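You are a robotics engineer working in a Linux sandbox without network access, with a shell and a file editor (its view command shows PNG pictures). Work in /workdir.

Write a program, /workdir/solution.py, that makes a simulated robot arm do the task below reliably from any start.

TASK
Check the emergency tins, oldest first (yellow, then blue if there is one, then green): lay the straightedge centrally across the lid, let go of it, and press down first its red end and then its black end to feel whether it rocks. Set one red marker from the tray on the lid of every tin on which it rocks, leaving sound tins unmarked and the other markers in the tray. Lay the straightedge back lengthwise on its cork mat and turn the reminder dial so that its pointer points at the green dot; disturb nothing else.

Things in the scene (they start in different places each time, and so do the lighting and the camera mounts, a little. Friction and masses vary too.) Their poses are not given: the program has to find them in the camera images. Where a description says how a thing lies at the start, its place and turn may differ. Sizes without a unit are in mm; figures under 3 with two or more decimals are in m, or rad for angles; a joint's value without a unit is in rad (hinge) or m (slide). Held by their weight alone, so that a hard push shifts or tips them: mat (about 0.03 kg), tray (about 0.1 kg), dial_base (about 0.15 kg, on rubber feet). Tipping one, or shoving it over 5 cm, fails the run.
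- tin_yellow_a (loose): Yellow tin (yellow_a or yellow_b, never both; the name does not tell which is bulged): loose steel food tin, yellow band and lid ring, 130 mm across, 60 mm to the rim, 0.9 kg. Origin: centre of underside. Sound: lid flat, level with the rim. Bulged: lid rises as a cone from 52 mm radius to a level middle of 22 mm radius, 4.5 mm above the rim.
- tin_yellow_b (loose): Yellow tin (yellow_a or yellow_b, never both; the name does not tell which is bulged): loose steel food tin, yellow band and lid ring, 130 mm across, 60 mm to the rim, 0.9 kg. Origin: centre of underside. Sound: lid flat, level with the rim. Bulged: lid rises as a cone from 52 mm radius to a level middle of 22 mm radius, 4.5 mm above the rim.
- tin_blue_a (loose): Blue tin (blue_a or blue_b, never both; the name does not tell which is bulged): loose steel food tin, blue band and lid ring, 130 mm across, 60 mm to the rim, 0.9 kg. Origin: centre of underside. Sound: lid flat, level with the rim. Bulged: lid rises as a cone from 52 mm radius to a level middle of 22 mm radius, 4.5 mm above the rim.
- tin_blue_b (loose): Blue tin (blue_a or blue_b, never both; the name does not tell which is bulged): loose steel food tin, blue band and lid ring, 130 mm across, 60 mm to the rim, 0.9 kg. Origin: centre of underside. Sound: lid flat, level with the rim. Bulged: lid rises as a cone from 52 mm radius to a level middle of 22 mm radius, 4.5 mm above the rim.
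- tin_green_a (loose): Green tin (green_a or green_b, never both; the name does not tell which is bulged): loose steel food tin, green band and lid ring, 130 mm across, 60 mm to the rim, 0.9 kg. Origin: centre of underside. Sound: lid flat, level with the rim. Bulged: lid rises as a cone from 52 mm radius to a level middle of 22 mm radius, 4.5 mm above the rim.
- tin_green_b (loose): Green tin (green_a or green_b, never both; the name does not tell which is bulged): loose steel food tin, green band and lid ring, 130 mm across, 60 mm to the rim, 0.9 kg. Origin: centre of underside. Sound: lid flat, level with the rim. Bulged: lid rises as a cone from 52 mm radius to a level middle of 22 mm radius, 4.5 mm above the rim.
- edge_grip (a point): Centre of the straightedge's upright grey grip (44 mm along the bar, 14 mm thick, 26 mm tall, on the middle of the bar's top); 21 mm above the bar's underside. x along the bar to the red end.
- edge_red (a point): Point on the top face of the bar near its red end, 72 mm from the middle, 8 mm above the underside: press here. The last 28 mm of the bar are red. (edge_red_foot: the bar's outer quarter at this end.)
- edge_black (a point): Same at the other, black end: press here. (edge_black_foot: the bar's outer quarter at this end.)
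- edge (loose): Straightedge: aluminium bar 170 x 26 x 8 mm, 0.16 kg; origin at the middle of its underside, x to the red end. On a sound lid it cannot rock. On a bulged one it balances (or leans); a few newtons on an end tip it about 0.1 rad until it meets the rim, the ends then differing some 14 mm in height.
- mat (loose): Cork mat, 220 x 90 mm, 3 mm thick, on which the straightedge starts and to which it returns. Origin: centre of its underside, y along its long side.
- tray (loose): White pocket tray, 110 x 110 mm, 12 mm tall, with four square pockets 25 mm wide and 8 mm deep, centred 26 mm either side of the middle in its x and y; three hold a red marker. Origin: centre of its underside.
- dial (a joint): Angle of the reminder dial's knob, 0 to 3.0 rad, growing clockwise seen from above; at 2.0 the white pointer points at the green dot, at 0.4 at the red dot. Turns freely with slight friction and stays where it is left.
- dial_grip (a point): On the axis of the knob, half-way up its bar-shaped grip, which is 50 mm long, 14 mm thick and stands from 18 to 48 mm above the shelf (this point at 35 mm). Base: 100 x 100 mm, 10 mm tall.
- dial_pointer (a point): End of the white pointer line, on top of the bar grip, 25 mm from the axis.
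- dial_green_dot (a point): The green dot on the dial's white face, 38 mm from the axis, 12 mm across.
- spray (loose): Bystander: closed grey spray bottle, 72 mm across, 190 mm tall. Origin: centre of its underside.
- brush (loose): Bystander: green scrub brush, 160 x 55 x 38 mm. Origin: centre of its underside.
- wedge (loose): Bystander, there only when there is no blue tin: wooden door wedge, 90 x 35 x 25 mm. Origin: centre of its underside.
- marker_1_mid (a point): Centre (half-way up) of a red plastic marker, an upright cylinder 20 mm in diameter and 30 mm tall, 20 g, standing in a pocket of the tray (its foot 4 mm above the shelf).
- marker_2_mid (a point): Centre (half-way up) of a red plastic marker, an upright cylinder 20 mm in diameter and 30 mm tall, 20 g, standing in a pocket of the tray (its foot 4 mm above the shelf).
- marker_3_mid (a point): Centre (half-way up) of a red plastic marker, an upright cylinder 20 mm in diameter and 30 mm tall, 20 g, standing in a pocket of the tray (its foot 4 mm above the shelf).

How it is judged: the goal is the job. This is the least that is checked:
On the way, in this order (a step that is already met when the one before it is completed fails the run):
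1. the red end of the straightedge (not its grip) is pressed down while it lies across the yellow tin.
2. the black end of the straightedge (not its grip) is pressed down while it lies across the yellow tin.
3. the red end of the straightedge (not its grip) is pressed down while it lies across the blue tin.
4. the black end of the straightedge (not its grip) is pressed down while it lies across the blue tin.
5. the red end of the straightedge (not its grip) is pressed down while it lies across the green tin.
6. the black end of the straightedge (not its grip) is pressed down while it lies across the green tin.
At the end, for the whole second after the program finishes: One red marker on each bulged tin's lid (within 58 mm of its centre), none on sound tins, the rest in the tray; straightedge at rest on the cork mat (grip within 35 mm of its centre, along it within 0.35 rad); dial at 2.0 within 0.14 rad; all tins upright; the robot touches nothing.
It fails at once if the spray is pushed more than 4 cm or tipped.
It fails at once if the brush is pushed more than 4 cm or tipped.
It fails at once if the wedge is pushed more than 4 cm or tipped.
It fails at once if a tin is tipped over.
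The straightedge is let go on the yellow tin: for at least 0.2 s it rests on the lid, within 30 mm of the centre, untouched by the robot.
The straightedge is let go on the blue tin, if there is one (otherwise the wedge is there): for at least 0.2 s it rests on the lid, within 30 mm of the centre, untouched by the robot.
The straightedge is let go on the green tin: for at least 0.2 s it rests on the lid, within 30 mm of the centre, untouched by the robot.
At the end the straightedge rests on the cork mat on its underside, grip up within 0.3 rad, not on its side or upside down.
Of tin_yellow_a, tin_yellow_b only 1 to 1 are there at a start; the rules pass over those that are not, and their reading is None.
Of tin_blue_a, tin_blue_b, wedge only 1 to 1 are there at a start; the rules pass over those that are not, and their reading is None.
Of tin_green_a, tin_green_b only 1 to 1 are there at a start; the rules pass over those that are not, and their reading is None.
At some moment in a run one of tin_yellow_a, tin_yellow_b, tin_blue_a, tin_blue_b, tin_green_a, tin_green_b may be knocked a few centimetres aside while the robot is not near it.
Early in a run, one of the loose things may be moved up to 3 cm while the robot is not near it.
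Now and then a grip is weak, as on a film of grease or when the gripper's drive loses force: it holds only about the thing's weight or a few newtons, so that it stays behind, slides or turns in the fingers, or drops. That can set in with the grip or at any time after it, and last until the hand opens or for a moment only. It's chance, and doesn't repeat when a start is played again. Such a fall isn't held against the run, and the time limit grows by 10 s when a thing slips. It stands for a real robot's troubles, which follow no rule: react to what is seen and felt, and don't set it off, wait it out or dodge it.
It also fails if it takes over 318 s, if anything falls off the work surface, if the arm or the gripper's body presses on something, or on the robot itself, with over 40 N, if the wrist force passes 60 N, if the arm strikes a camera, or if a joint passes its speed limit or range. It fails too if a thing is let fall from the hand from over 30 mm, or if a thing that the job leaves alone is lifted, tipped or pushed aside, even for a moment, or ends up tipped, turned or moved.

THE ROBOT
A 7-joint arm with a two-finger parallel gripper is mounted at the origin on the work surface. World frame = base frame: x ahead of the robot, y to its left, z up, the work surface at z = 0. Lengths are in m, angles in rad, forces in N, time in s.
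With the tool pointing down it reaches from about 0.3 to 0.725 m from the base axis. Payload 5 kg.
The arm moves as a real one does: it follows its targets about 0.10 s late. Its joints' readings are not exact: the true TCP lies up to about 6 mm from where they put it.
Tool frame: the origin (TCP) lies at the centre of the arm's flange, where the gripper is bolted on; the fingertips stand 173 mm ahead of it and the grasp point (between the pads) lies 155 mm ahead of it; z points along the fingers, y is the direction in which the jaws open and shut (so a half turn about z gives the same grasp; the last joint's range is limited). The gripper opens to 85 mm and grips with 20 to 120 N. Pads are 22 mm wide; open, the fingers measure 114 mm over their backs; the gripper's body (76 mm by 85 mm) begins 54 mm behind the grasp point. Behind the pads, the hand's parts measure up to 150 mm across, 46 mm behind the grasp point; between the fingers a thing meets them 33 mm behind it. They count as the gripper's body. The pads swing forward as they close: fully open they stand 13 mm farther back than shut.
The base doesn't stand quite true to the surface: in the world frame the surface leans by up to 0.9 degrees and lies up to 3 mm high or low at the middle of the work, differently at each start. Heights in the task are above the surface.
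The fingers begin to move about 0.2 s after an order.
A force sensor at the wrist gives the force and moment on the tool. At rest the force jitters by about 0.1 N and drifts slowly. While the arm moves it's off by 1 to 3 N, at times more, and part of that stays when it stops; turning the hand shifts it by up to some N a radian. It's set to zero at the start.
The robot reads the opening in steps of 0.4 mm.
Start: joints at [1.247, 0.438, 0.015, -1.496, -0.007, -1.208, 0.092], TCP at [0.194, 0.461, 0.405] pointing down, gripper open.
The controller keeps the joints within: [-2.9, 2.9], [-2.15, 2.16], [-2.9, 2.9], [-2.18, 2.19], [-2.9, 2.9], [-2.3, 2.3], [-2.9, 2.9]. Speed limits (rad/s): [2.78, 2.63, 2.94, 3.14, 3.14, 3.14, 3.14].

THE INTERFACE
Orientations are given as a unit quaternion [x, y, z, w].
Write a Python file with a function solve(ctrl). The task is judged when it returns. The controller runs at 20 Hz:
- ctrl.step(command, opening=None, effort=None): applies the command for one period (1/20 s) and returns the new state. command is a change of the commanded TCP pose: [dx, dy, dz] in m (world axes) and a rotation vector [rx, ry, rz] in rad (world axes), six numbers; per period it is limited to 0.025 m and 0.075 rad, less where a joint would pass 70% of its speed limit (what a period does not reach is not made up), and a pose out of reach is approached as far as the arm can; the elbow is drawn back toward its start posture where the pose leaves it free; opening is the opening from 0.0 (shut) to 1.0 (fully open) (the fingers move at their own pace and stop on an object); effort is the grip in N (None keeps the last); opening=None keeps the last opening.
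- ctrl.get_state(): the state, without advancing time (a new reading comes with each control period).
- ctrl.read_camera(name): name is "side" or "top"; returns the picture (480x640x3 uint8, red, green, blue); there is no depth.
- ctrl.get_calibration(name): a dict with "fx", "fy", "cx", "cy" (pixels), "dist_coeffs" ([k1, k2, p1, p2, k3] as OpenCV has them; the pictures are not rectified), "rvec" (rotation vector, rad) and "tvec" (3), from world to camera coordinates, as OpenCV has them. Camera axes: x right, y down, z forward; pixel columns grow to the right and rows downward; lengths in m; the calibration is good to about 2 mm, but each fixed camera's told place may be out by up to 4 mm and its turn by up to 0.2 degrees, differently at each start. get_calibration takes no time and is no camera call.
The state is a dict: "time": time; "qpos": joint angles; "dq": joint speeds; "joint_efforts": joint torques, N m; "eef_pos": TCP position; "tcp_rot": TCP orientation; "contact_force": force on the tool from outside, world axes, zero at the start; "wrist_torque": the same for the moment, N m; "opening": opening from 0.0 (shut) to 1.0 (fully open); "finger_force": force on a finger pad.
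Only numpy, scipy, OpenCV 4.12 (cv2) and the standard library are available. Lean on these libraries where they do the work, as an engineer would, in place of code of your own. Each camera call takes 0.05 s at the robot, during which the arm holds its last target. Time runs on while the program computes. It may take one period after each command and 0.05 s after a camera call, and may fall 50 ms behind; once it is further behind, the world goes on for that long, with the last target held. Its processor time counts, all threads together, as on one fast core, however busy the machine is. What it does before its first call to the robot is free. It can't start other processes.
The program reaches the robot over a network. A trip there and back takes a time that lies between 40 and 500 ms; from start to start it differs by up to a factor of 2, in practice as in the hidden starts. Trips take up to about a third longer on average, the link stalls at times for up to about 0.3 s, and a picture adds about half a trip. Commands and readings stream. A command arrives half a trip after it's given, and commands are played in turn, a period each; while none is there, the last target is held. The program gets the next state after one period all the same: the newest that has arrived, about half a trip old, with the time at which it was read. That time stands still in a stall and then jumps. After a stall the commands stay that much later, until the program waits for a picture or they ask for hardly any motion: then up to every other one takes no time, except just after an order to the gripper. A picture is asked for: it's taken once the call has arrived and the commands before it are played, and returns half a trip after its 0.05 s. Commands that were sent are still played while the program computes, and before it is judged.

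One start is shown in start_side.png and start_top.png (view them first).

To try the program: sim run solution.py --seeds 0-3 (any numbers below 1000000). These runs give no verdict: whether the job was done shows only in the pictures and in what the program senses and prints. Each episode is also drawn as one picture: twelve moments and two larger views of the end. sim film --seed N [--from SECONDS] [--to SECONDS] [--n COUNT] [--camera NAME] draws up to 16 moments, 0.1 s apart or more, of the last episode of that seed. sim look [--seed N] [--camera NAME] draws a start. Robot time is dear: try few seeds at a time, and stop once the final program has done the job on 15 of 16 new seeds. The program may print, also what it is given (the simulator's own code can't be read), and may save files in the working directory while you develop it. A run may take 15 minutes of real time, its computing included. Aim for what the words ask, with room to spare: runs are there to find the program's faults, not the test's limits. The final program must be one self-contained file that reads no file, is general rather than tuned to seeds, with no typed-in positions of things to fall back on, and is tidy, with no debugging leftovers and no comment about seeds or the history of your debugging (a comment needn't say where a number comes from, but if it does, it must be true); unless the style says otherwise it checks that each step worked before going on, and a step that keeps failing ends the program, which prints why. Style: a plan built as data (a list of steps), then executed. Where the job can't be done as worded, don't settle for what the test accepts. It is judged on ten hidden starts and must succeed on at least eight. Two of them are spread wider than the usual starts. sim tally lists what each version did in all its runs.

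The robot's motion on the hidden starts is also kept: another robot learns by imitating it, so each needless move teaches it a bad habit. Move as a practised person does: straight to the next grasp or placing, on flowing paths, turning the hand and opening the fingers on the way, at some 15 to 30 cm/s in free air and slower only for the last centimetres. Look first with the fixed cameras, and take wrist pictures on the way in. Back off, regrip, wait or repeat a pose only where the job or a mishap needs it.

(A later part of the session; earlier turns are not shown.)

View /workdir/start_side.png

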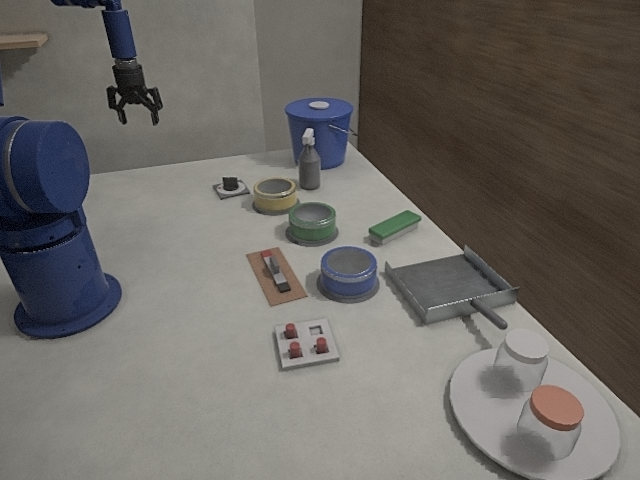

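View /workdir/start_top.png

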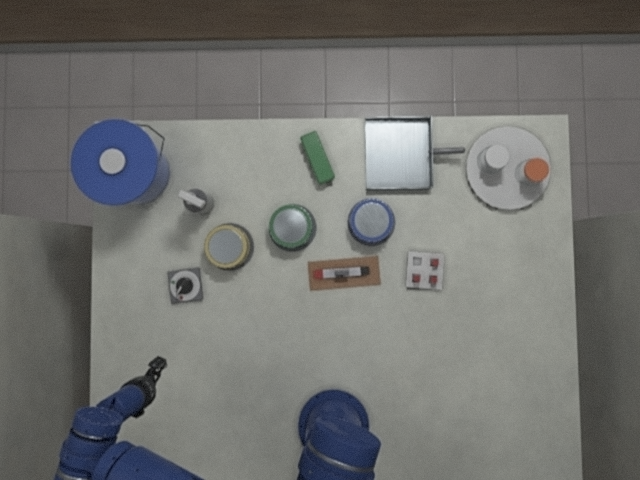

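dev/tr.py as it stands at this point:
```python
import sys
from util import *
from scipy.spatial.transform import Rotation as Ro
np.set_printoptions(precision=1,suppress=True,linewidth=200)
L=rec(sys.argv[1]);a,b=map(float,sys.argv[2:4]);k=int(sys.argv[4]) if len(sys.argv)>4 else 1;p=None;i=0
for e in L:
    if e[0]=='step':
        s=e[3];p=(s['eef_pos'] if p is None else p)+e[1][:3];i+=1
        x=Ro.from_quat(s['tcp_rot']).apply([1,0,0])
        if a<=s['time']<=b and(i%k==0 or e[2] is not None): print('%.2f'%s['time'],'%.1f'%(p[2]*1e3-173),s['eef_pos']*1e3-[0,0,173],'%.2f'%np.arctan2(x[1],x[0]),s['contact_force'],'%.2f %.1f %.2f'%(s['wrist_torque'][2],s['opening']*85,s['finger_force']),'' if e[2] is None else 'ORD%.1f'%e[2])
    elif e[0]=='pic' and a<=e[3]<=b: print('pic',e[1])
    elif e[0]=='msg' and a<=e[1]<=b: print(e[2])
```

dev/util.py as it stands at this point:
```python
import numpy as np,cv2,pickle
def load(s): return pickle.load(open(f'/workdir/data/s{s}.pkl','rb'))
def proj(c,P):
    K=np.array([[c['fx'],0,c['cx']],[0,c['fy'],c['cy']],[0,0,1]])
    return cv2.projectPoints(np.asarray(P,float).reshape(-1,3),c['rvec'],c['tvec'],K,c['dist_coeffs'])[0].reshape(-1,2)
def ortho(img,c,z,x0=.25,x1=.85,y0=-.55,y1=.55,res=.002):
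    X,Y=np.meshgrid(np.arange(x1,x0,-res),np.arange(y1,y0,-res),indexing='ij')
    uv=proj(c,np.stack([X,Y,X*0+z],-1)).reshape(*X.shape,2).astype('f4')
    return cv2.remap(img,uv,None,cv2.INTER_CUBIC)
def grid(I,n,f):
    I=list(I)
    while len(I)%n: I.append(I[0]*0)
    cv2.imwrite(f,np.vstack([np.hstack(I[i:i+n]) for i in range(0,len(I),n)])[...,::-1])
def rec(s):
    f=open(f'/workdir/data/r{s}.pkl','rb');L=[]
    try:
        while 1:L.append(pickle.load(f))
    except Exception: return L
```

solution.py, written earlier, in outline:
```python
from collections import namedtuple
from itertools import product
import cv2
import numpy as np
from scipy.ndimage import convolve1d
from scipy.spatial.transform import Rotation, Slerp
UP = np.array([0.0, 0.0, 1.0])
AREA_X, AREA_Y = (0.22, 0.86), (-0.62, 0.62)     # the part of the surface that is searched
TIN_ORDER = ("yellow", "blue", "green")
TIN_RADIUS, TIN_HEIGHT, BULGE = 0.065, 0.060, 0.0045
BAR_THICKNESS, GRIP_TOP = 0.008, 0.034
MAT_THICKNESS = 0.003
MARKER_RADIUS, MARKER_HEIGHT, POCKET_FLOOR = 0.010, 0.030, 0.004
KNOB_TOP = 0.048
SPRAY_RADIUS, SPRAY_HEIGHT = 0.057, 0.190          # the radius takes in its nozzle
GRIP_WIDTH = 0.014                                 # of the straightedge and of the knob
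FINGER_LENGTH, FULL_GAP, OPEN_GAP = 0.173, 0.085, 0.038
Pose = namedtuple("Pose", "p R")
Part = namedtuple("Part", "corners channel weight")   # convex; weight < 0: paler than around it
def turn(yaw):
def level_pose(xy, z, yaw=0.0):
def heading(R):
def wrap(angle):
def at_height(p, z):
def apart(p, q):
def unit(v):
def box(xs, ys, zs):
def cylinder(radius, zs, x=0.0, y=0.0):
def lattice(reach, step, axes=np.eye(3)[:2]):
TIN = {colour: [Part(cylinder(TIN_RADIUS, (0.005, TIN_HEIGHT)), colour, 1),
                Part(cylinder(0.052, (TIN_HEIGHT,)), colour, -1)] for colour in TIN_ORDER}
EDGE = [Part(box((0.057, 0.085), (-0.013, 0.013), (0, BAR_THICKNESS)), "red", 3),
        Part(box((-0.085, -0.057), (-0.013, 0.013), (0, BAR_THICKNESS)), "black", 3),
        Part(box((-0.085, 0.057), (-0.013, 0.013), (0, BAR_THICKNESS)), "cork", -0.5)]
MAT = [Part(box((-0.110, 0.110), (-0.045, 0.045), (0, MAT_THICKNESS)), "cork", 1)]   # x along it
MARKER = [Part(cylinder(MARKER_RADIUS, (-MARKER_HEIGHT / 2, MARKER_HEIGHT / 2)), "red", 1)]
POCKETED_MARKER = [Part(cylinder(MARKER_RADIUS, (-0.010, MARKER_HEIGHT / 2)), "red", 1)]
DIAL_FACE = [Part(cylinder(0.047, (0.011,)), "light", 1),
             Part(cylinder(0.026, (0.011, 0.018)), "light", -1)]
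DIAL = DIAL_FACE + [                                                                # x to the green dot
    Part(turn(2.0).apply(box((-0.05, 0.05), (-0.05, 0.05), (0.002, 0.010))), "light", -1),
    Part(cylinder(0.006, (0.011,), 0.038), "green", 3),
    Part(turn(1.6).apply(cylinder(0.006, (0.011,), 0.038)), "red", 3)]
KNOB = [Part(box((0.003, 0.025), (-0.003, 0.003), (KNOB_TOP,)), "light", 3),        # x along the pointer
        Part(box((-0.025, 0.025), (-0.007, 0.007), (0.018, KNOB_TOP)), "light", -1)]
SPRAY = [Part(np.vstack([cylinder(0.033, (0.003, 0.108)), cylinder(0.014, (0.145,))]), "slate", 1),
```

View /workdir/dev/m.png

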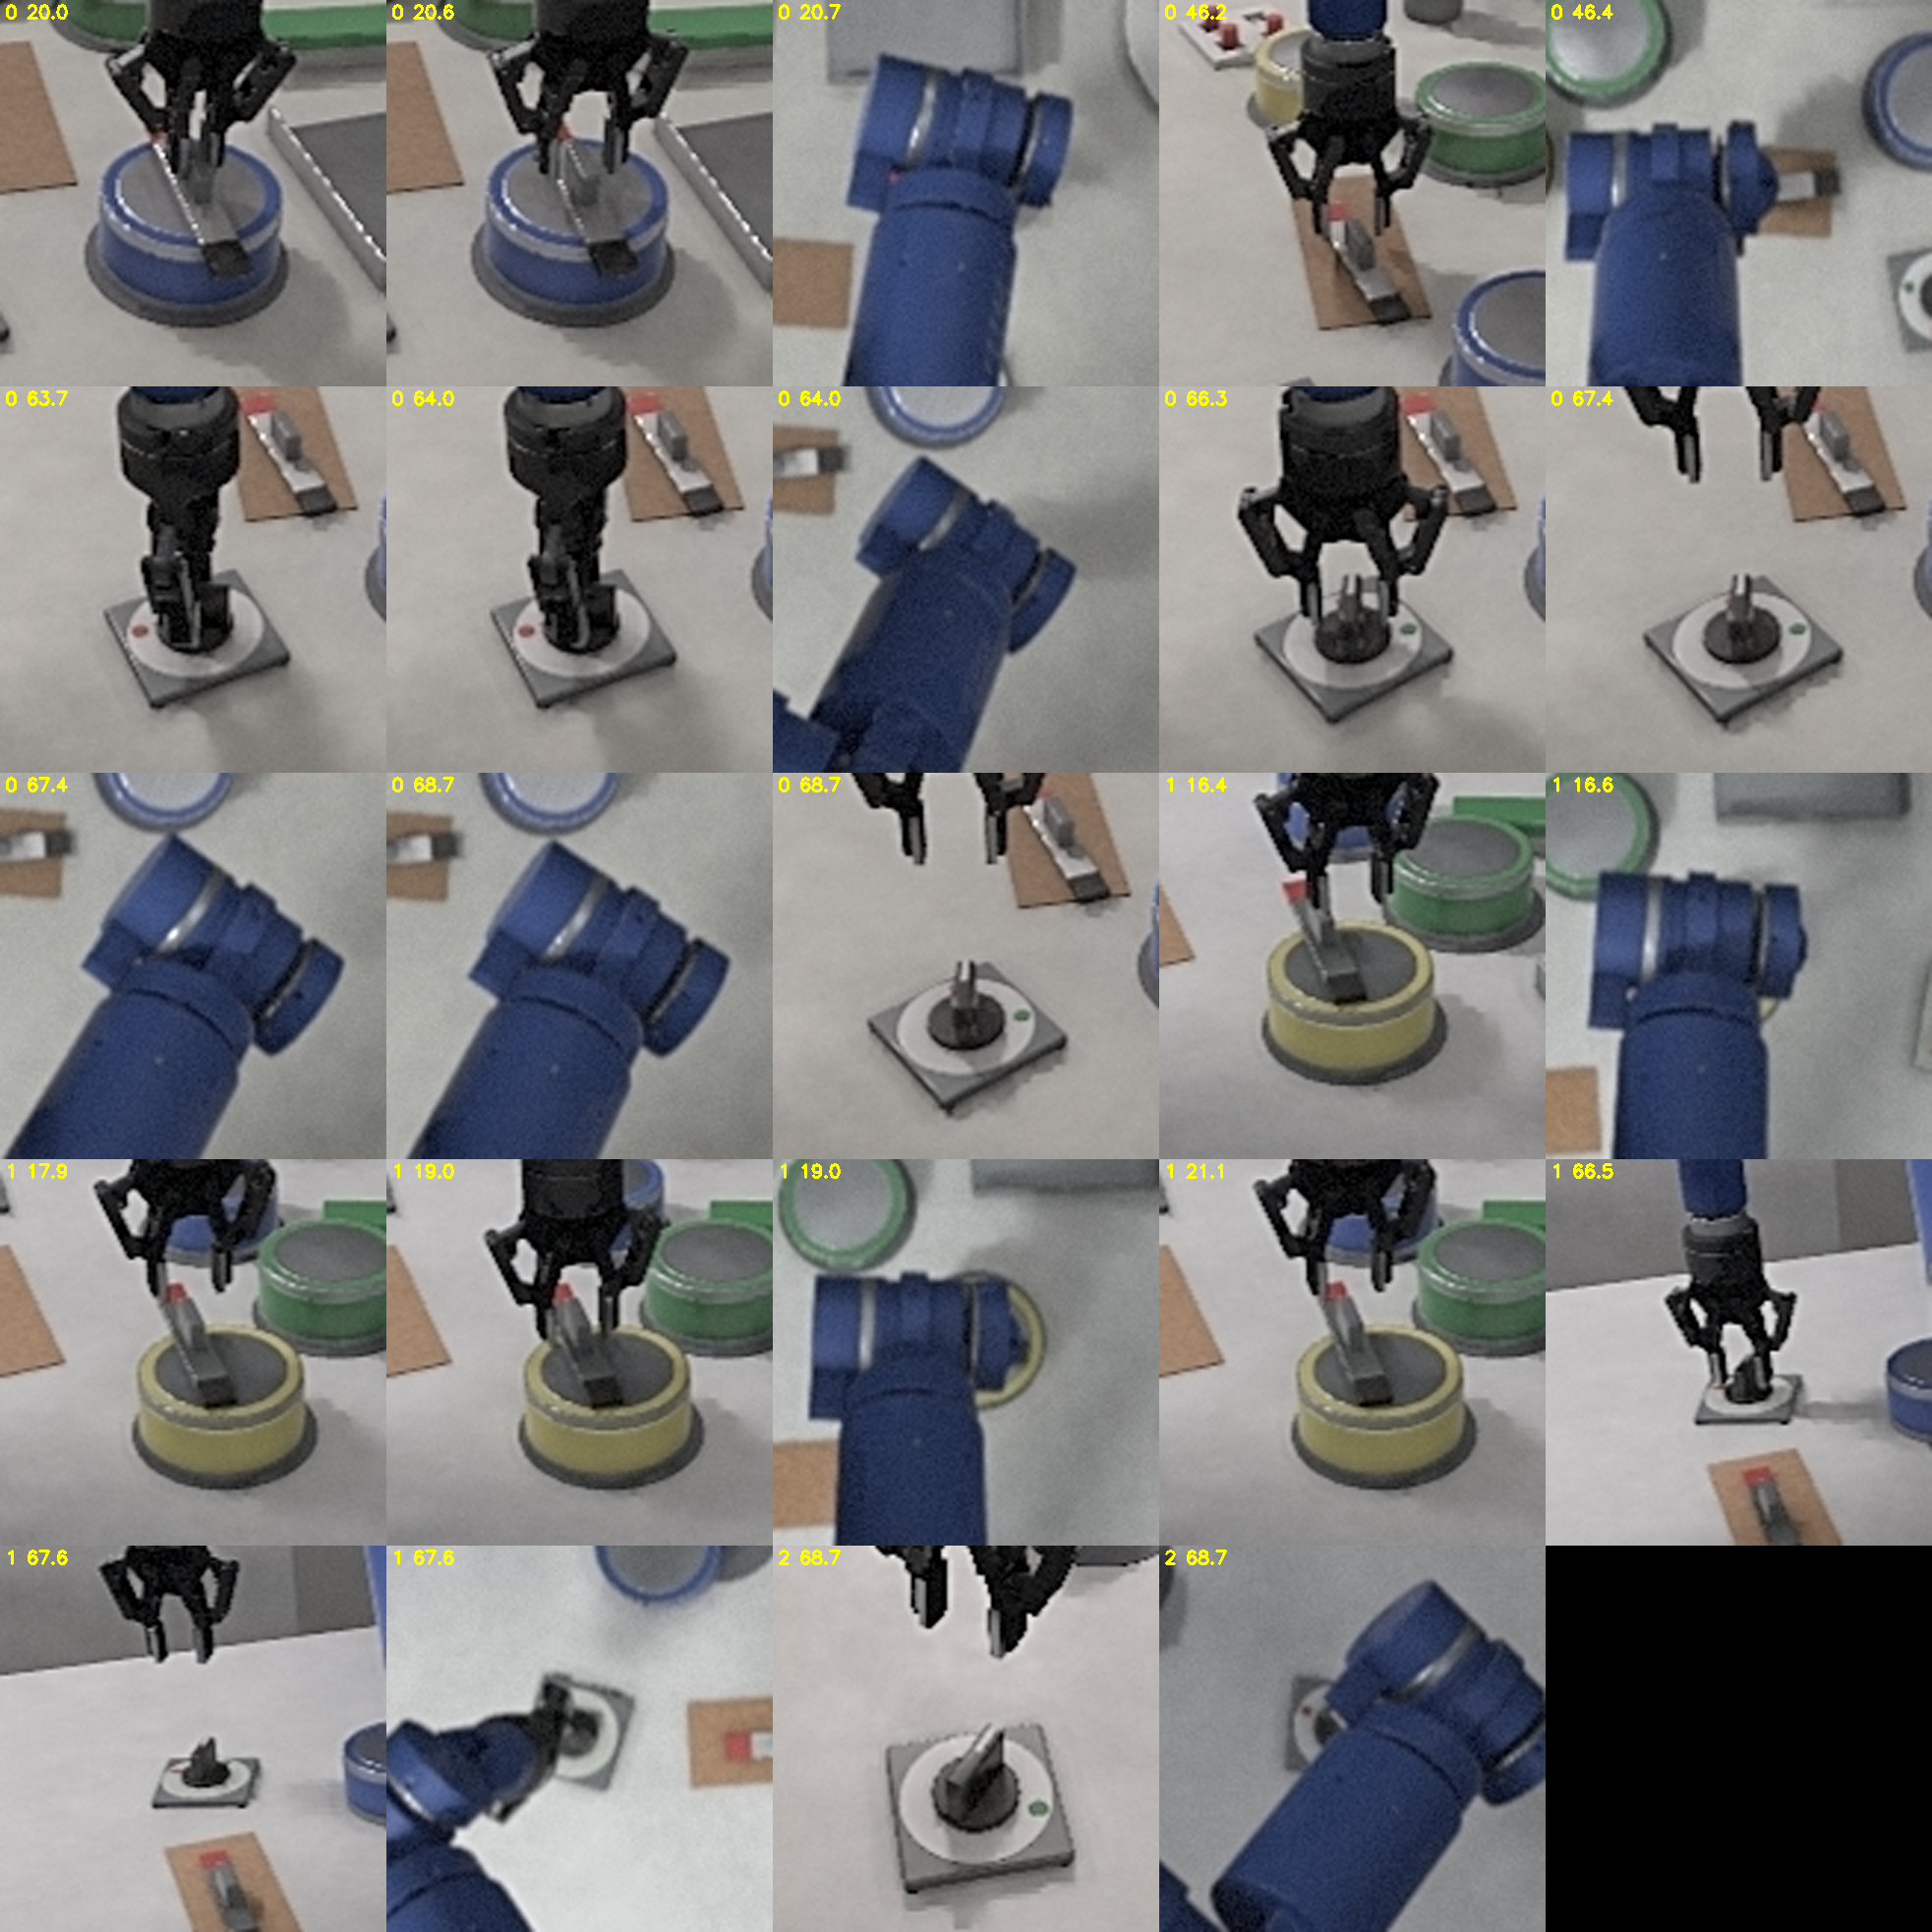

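```bash
cd /workdir/dev; (python3 tr.py 1 48.4 49.4;echo; python3 tr.py 0 7.7 8.6;echo; python3 tr.py 0 23.4 24.7; echo; python3 tr.py 1 13.1 14.1; echo; python3 tr.py 1 64.6 66.4 3)|tr -s ' '
cat > hm.py <<'E'
import sys;sys.path.insert(0,'..')
from util import *
from solution import *
I=[];J=[]
for sd in sys.argv[1:]:
    L=rec(sd);cam=Camera(L[0][1]['side']);reg=Registration(cam.place);cam.from_map=reg.to_side
    for e in L:
        if e[0]=='pic' and e[1]=='side':im=e[2]
        if e[0]=='sight':
            reg.mean=e[3];v=View(cam,im);p=reg.to_map(e[1]);R=Rotation.from_quat(e[2])
            f=fit([v],OPEN_HAND,Pose(p,R),.016,axes=reg.across_sight(p))
            if abs(np.sin(heading(R)))>.9:
                if heading(R)<0:R=turn(np.pi)*R
                g=lattice(.09,.0003,np.array([[0,-1.,0],[0,0,-1]]))+[0,0,.06]
                u=cam.project(reg.to_side(f.pose.p)+R.apply(g)).reshape(601,601,2)
                I.append(cv2.remap(v.rgb,u,None,2));m=np.zeros((480*6,640*6),'u1')
                for P in [x.corners for x in OPEN_HAND]+[box((-.011,.011),(s*.019,s*.0265),(.0015,.039)) for s in(1,-1)]:
                    cv2.polylines(m,[cv2.convexHull(np.round(cam.project(reg.to_side(f.pose.p)+R.apply(P))*6).astype('i4'))],True,255)
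                m=cv2.remap(m,u*6,None,1);x=(255*(I[-1]/255)**.7).astype('u1');x[m>100]=(0,255,0);J.append(x)
grid([(255*(np.mean(I,0)/255)**.7).astype('u1')]+J[::4][:5],3,'m.png')
E
python3 hm.py 0 1 2
```

View /workdir/dev/m.png

```text
48.40 28.4 [412.1 121.3 29. ] 1.61 [ 0.3 0.4 -1.7] -0.01 12.9 43.88 
48.45 28.0 [411.9 121.1 29. ] 1.61 [ 0.3 0.2 -1.1] -0.00 12.9 43.88 
48.50 27.6 [411.8 121.3 29.1] 1.61 [ 0.3 0.4 -1.2] -0.00 12.9 43.88 
48.55 27.2 [411.7 121.7 29.1] 1.61 [ 0.4 -0. -1.4] 0.01 12.9 43.88 
48.60 27.1 [411.7 122. 29.2] 1.61 [ 0.2 0.1 -1.2] -0.00 12.9 43.88 
48.65 27.1 [411.6 122.2 29. ] 1.61 [ 0. 0.3 -1.3] -0.00 12.9 43.88 
48.70 27.1 [411.4 122.3 28.7] 1.61 [ 0.2 0.2 -1.5] -0.00 12.9 43.88 
48.75 26.7 [411.2 122.2 28.2] 1.61 [ 0.6 0.3 -1.4] 0.00 12.9 43.88 
48.80 26.3 [410.9 122. 27.8] 1.61 [ 0.5 0.2 -1.7] -0.02 12.9 43.88 
48.85 25.9 [410.7 121.9 27.4] 1.61 [ 0.3 0.1 -1.1] -0.01 12.9 43.88 
48.90 25.5 [410.6 121.8 27.1] 1.61 [ 0.4 0.1 -1. ] -0.02 12.9 43.88 
48.95 25.1 [410.5 121.8 26.6] 1.61 [ 0.2 0.3 -1.1] -0.00 12.9 43.88 
49.00 24.7 [410.4 121.7 26.2] 1.61 [ 0.7 -0.1 -0.1] -0.01 12.9 43.98 
49.05 24.3 [410.4 121.7 25.9] 1.61 [-2.1 4.4 43.3] -0.03 12.9 49.70 
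49.10 26.1 [410.3 121.7 25.9] 1.61 [-3.6 7. 59.6] -0.04 12.9 52.01 
pic side
49.29 26.1 [410.1 121.7 26. ] 1.61 [ 5.6 5. 23.6] -0.05 12.9 47.23 ORD0.4
49.34 26.1 [410.1 121.7 26. ] 1.61 [ 4.1 3.5 20. ] -0.03 12.9 46.83 
49.39 26.1 [410.1 121.7 26. ] 1.61 [ 5.1 3.4 18.9] -0.04 12.9 46.58 

7.72 82.7 [543.4 231.7 84.3] 1.52 [-0.1 0.4 -1.7] 0.01 13.3 43.86 
7.77 82.3 [543.4 231.8 83.9] 1.52 [-0.2 0.4 -1.6] 0.00 13.3 43.86 
7.82 81.9 [543.3 231.8 83.6] 1.52 [-0.1 0.7 -1.7] -0.01 13.3 43.86 
7.87 81.6 [543.4 231.7 83.2] 1.52 [-0. 0.3 -1.3] -0.02 13.3 43.86 
7.92 81.2 [543.5 231.5 83. ] 1.52 [-4.1 3.5 19. ] -0.01 13.3 46.69 
7.97 83.2 [543.7 231.4 83. ] 1.52 [-5.1 2.5 21.5] 0.00 13.3 47.00 
pic side
8.15 83.2 [543.8 231.3 83. ] 1.52 [-5.1 3.2 24. ] -0.01 13.3 47.68 ORD0.4
8.20 83.2 [543.8 231.3 83. ] 1.52 [-5.5 2. 24.9] -0.02 13.3 47.68 
8.25 83.2 [543.8 231.3 83. ] 1.52 [-6.2 1.9 25.5] -0.03 13.3 47.69 
8.30 83.2 [543.9 231.3 83. ] 1.52 [-6.8 2. 26.4] -0.01 13.3 47.78 
8.35 83.2 [543.9 231.3 83. ] 1.52 [-7.9 1.6 28. ] -0.01 13.3 48.01 
8.40 83.2 [543.9 231.3 82.8] 1.52 [-0.3 0.1 0.2] -0.00 17.7 0.00 
8.45 83.2 [543.9 231.1 82.8] 1.52 [-0.7 0.1 0.1] 0.01 25.0 0.00 
8.50 83.2 [544. 231. 82.7] 1.52 [-0.3 0.2 0.1] 0.00 32.4 0.00 
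pic side

23.43 75.4 [ 606.6 -168.2 77. ] 1.51 [-0.4 0.3 0.3] 0.00 0.0 0.00 
23.48 75.0 [ 606.6 -168.1 76.6] 1.51 [-0.3 0.3 0.1] -0.01 0.0 0.00 
23.53 74.6 [ 606.6 -168.1 76.2] 1.51 [-0.3 0.5 -0.2] -0.01 0.0 0.00 
23.58 74.2 [ 606.6 -168.1 75.8] 1.51 [0.1 0.2 0.1] -0.01 0.0 0.00 
23.63 73.8 [ 606.6 -168.1 75.4] 1.51 [-0.2 0. -0.2] 0.00 0.0 0.00 
23.68 73.4 [ 606.6 -168.1 75.1] 1.51 [-1.3 0.1 0.2] 0.02 0.0 0.00 
23.73 73.1 [ 606.6 -168.3 74.7] 1.52 [-0.5 -0.3 0.3] 0.01 0.0 0.01 
23.78 72.7 [ 606.7 -168.3 74.5] 1.52 [-1.3 3.4 15.2] -0.00 0.0 7.55 
23.83 74.3 [ 606.7 -168.3 74.5] 1.52 [-2.4 3.7 17.9] -0.01 0.0 8.97 
23.88 74.4 [ 606.7 -168.3 74.5] 1.52 [-3.3 3.2 17.8] -0.03 0.0 8.94 
23.93 74.4 [ 606.7 -168.3 74.5] 1.52 [-3.3 3.1 17.8] -0.02 0.0 8.94 
23.98 74.5 [ 606.7 -168.3 74.5] 1.51 [-3.4 3.1 17.9] -0.03 0.0 8.94 
24.03 74.5 [ 606.7 -168.3 74.5] 1.51 [-3.4 3. 17.8] -0.02 0.0 8.94 
blue tin, red end: gave way 0.0 mm
24.08 74.7 [ 606.7 -168.3 74.5] 1.52 [-3.3 3.1 17.9] -0.01 0.0 8.94 
24.13 75.5 [ 606.8 -168.3 74.5] 1.51 [-3.4 3.1 17.8] -0.01 0.0 8.94 
24.18 77.4 [ 606.7 -168.3 74.5] 1.52 [-3.4 3.1 17.8] -0.01 0.0 8.94 
24.23 80.8 [ 606.7 -168.3 74.5] 1.51 [-3.4 3.1 17.9] -0.02 0.0 8.94 
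24.28 85.8 [ 606.7 -168.3 74.5] 1.51 [-2.5 4.6 18.2] -0.03 0.0 9.14 
24.33 92.0 [ 606.7 -168.7 74.5] 1.51 [ 0.4 4.2 17.9] 0.00 0.0 8.84 
24.38 98.5 [ 605.7 -169.5 74.8] 1.51 [-0.6 0.4 -0.9] 0.00 0.0 0.00 
24.43 104.4 [ 603.9 -171.3 76.8] 1.51 [-1.3 0.3 -0.7] -0.01 0.0 0.00 
24.48 108.7 [ 602.8 -175. 81.6] 1.51 [-1.9 0.4 -1.1] -0.00 0.0 0.00 
24.53 111.3 [ 602.8 -180.8 89.2] 1.51 [-1.2 -0.8 0.8] -0.01 0.0 0.00 
24.58 112.3 [ 603.6 -188.1 97.9] 1.51 [-0.6 0.7 2. ] -0.01 0.0 0.00 
24.63 112.5 [ 604.3 -196.7 105.6] 1.51 [-0.1 1.4 0.7] -0.01 0.0 0.00 
24.68 112.5 [ 604.6 -206.5 111.2] 1.51 [-1.2 1.8 0.8] -0.01 0.0 0.00 

13.14 72.7 [ 565.6 -179.5 74.3] 1.60 [0.3 0.6 0.4] -0.01 0.0 0.00 
13.19 72.3 [ 565.6 -179.5 73.9] 1.60 [0. 0.3 0.2] 0.00 0.0 0.00 
13.24 71.9 [ 565.6 -179.5 73.6] 1.60 [0.4 0.4 0.2] -0.00 0.0 0.00 
13.29 71.6 [ 565.6 -179.5 73.3] 1.60 [-0.6 1.6 10.3] 0.01 0.0 5.04 
13.34 73.1 [ 565.6 -179.6 73.2] 1.60 [-1.7 2.4 15. ] -0.00 0.0 7.43 
13.39 73.2 [ 565.6 -179.6 73.2] 1.60 [-2.5 2.7 16.6] -0.01 0.0 8.16 
13.44 73.2 [ 565.6 -179.6 73.2] 1.60 [-2.5 2.7 16.4] 0.00 0.0 8.04 
13.49 73.2 [ 565.6 -179.6 73.2] 1.60 [-2.5 2.8 16.4] -0.01 0.0 8.05 
13.54 73.3 [ 565.6 -179.6 73.2] 1.60 [-2.5 2.8 16.4] 0.00 0.0 8.05 
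yellow tin, black end: gave way 0.0 mm
13.59 73.4 [ 565.6 -179.6 73.2] 1.60 [-2.4 2.7 16.5] -0.01 0.0 8.05 ORD0.4
13.64 74.1 [ 565.6 -179.6 73.2] 1.60 [-2.5 2.8 16.4] -0.01 0.0 8.05 
13.69 75.5 [ 565.6 -179.6 73.2] 1.60 [-2.4 2.8 16.4] -0.01 0.0 8.05 
13.74 77.7 [ 565.6 -179.6 73.2] 1.60 [-2.4 2.7 16.5] 0.00 0.0 8.05 
13.79 80.1 [ 565.6 -179.6 73.2] 1.60 [-2.5 2.7 16.4] -0.00 0.0 8.06 
13.84 82.1 [ 565.9 -179.5 73.3] 1.60 [ 5.8 0.3 22. ] -0.07 4.4 11.11 
13.89 83.2 [ 566. -179.3 73.3] 1.60 [ 4.5 -0.4 18.4] -0.06 11.8 9.48 
13.94 83.5 [ 565.8 -179. 73.9] 1.60 [-0.2 0.8 -0.7] -0.01 19.5 0.00 
13.99 83.4 [ 565.4 -178.7 75.2] 1.60 [ 0.4 -0.3 -0.1] -0.01 26.9 0.00 
14.04 83.2 [ 565.3 -177.2 76.7] 1.60 [ 0.3 -1.1 0.6] -0.01 34.2 0.00 
14.09 83.0 [ 565.2 -173.8 78.3] 1.60 [ 0.8 -0.3 0.4] -0.01 37.9 0.00 

64.72 33.1 [417.8 351.1 33.7] 2.18 [1.3 1.2 1.2] 0.00 22.5 0.44 
64.87 33.1 [417.8 351.2 33.8] 2.18 [-0.4 -1.9 5.3] 0.02 12.9 46.75 
65.02 33.1 [417.7 351.3 33.8] 2.17 [ 0.7 -1.2 3.6] 0.03 12.9 46.42 
65.17 33.1 [417.8 351.6 33.8] 2.10 [-1. -1. 4.7] 0.04 12.9 46.61 
65.32 33.1 [418.3 352. 33.8] 1.94 [0.4 0.7 2.9] 0.04 12.9 46.43 
65.47 33.1 [418.6 352.2 33.8] 1.77 [-2.1 0.3 5.7] 0.05 12.9 46.98 
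65.62 33.1 [418.4 352.4 33.8] 1.59 [-0.3 -0.9 6.7] 0.07 12.9 46.95 
65.77 33.1 [418.7 352.4 33.8] 1.41 [-0.6 -0.5 5.3] 0.05 12.9 46.67 
65.92 33.1 [418.7 352.2 33.7] 1.23 [ 0.1 -1.6 3.8] 0.04 12.9 46.67 
66.07 33.1 [419.1 351.9 33.7] 1.12 [-1. -0.1 6.8] 0.05 12.9 46.92 
66.12 33.1 [419. 352. 33.7] 1.11 [-1.9 -0.1 9.3] 0.03 12.9 47.26 ORD0.4
66.22 33.1 [419. 352. 33.7] 1.09 [-3. 1.3 9.6] 0.05 12.9 47.37 
66.37 33.1 [419. 352.3 33.5] 1.09 [-0.3 -0.5 0.2] 0.00 17.7 0.00
```

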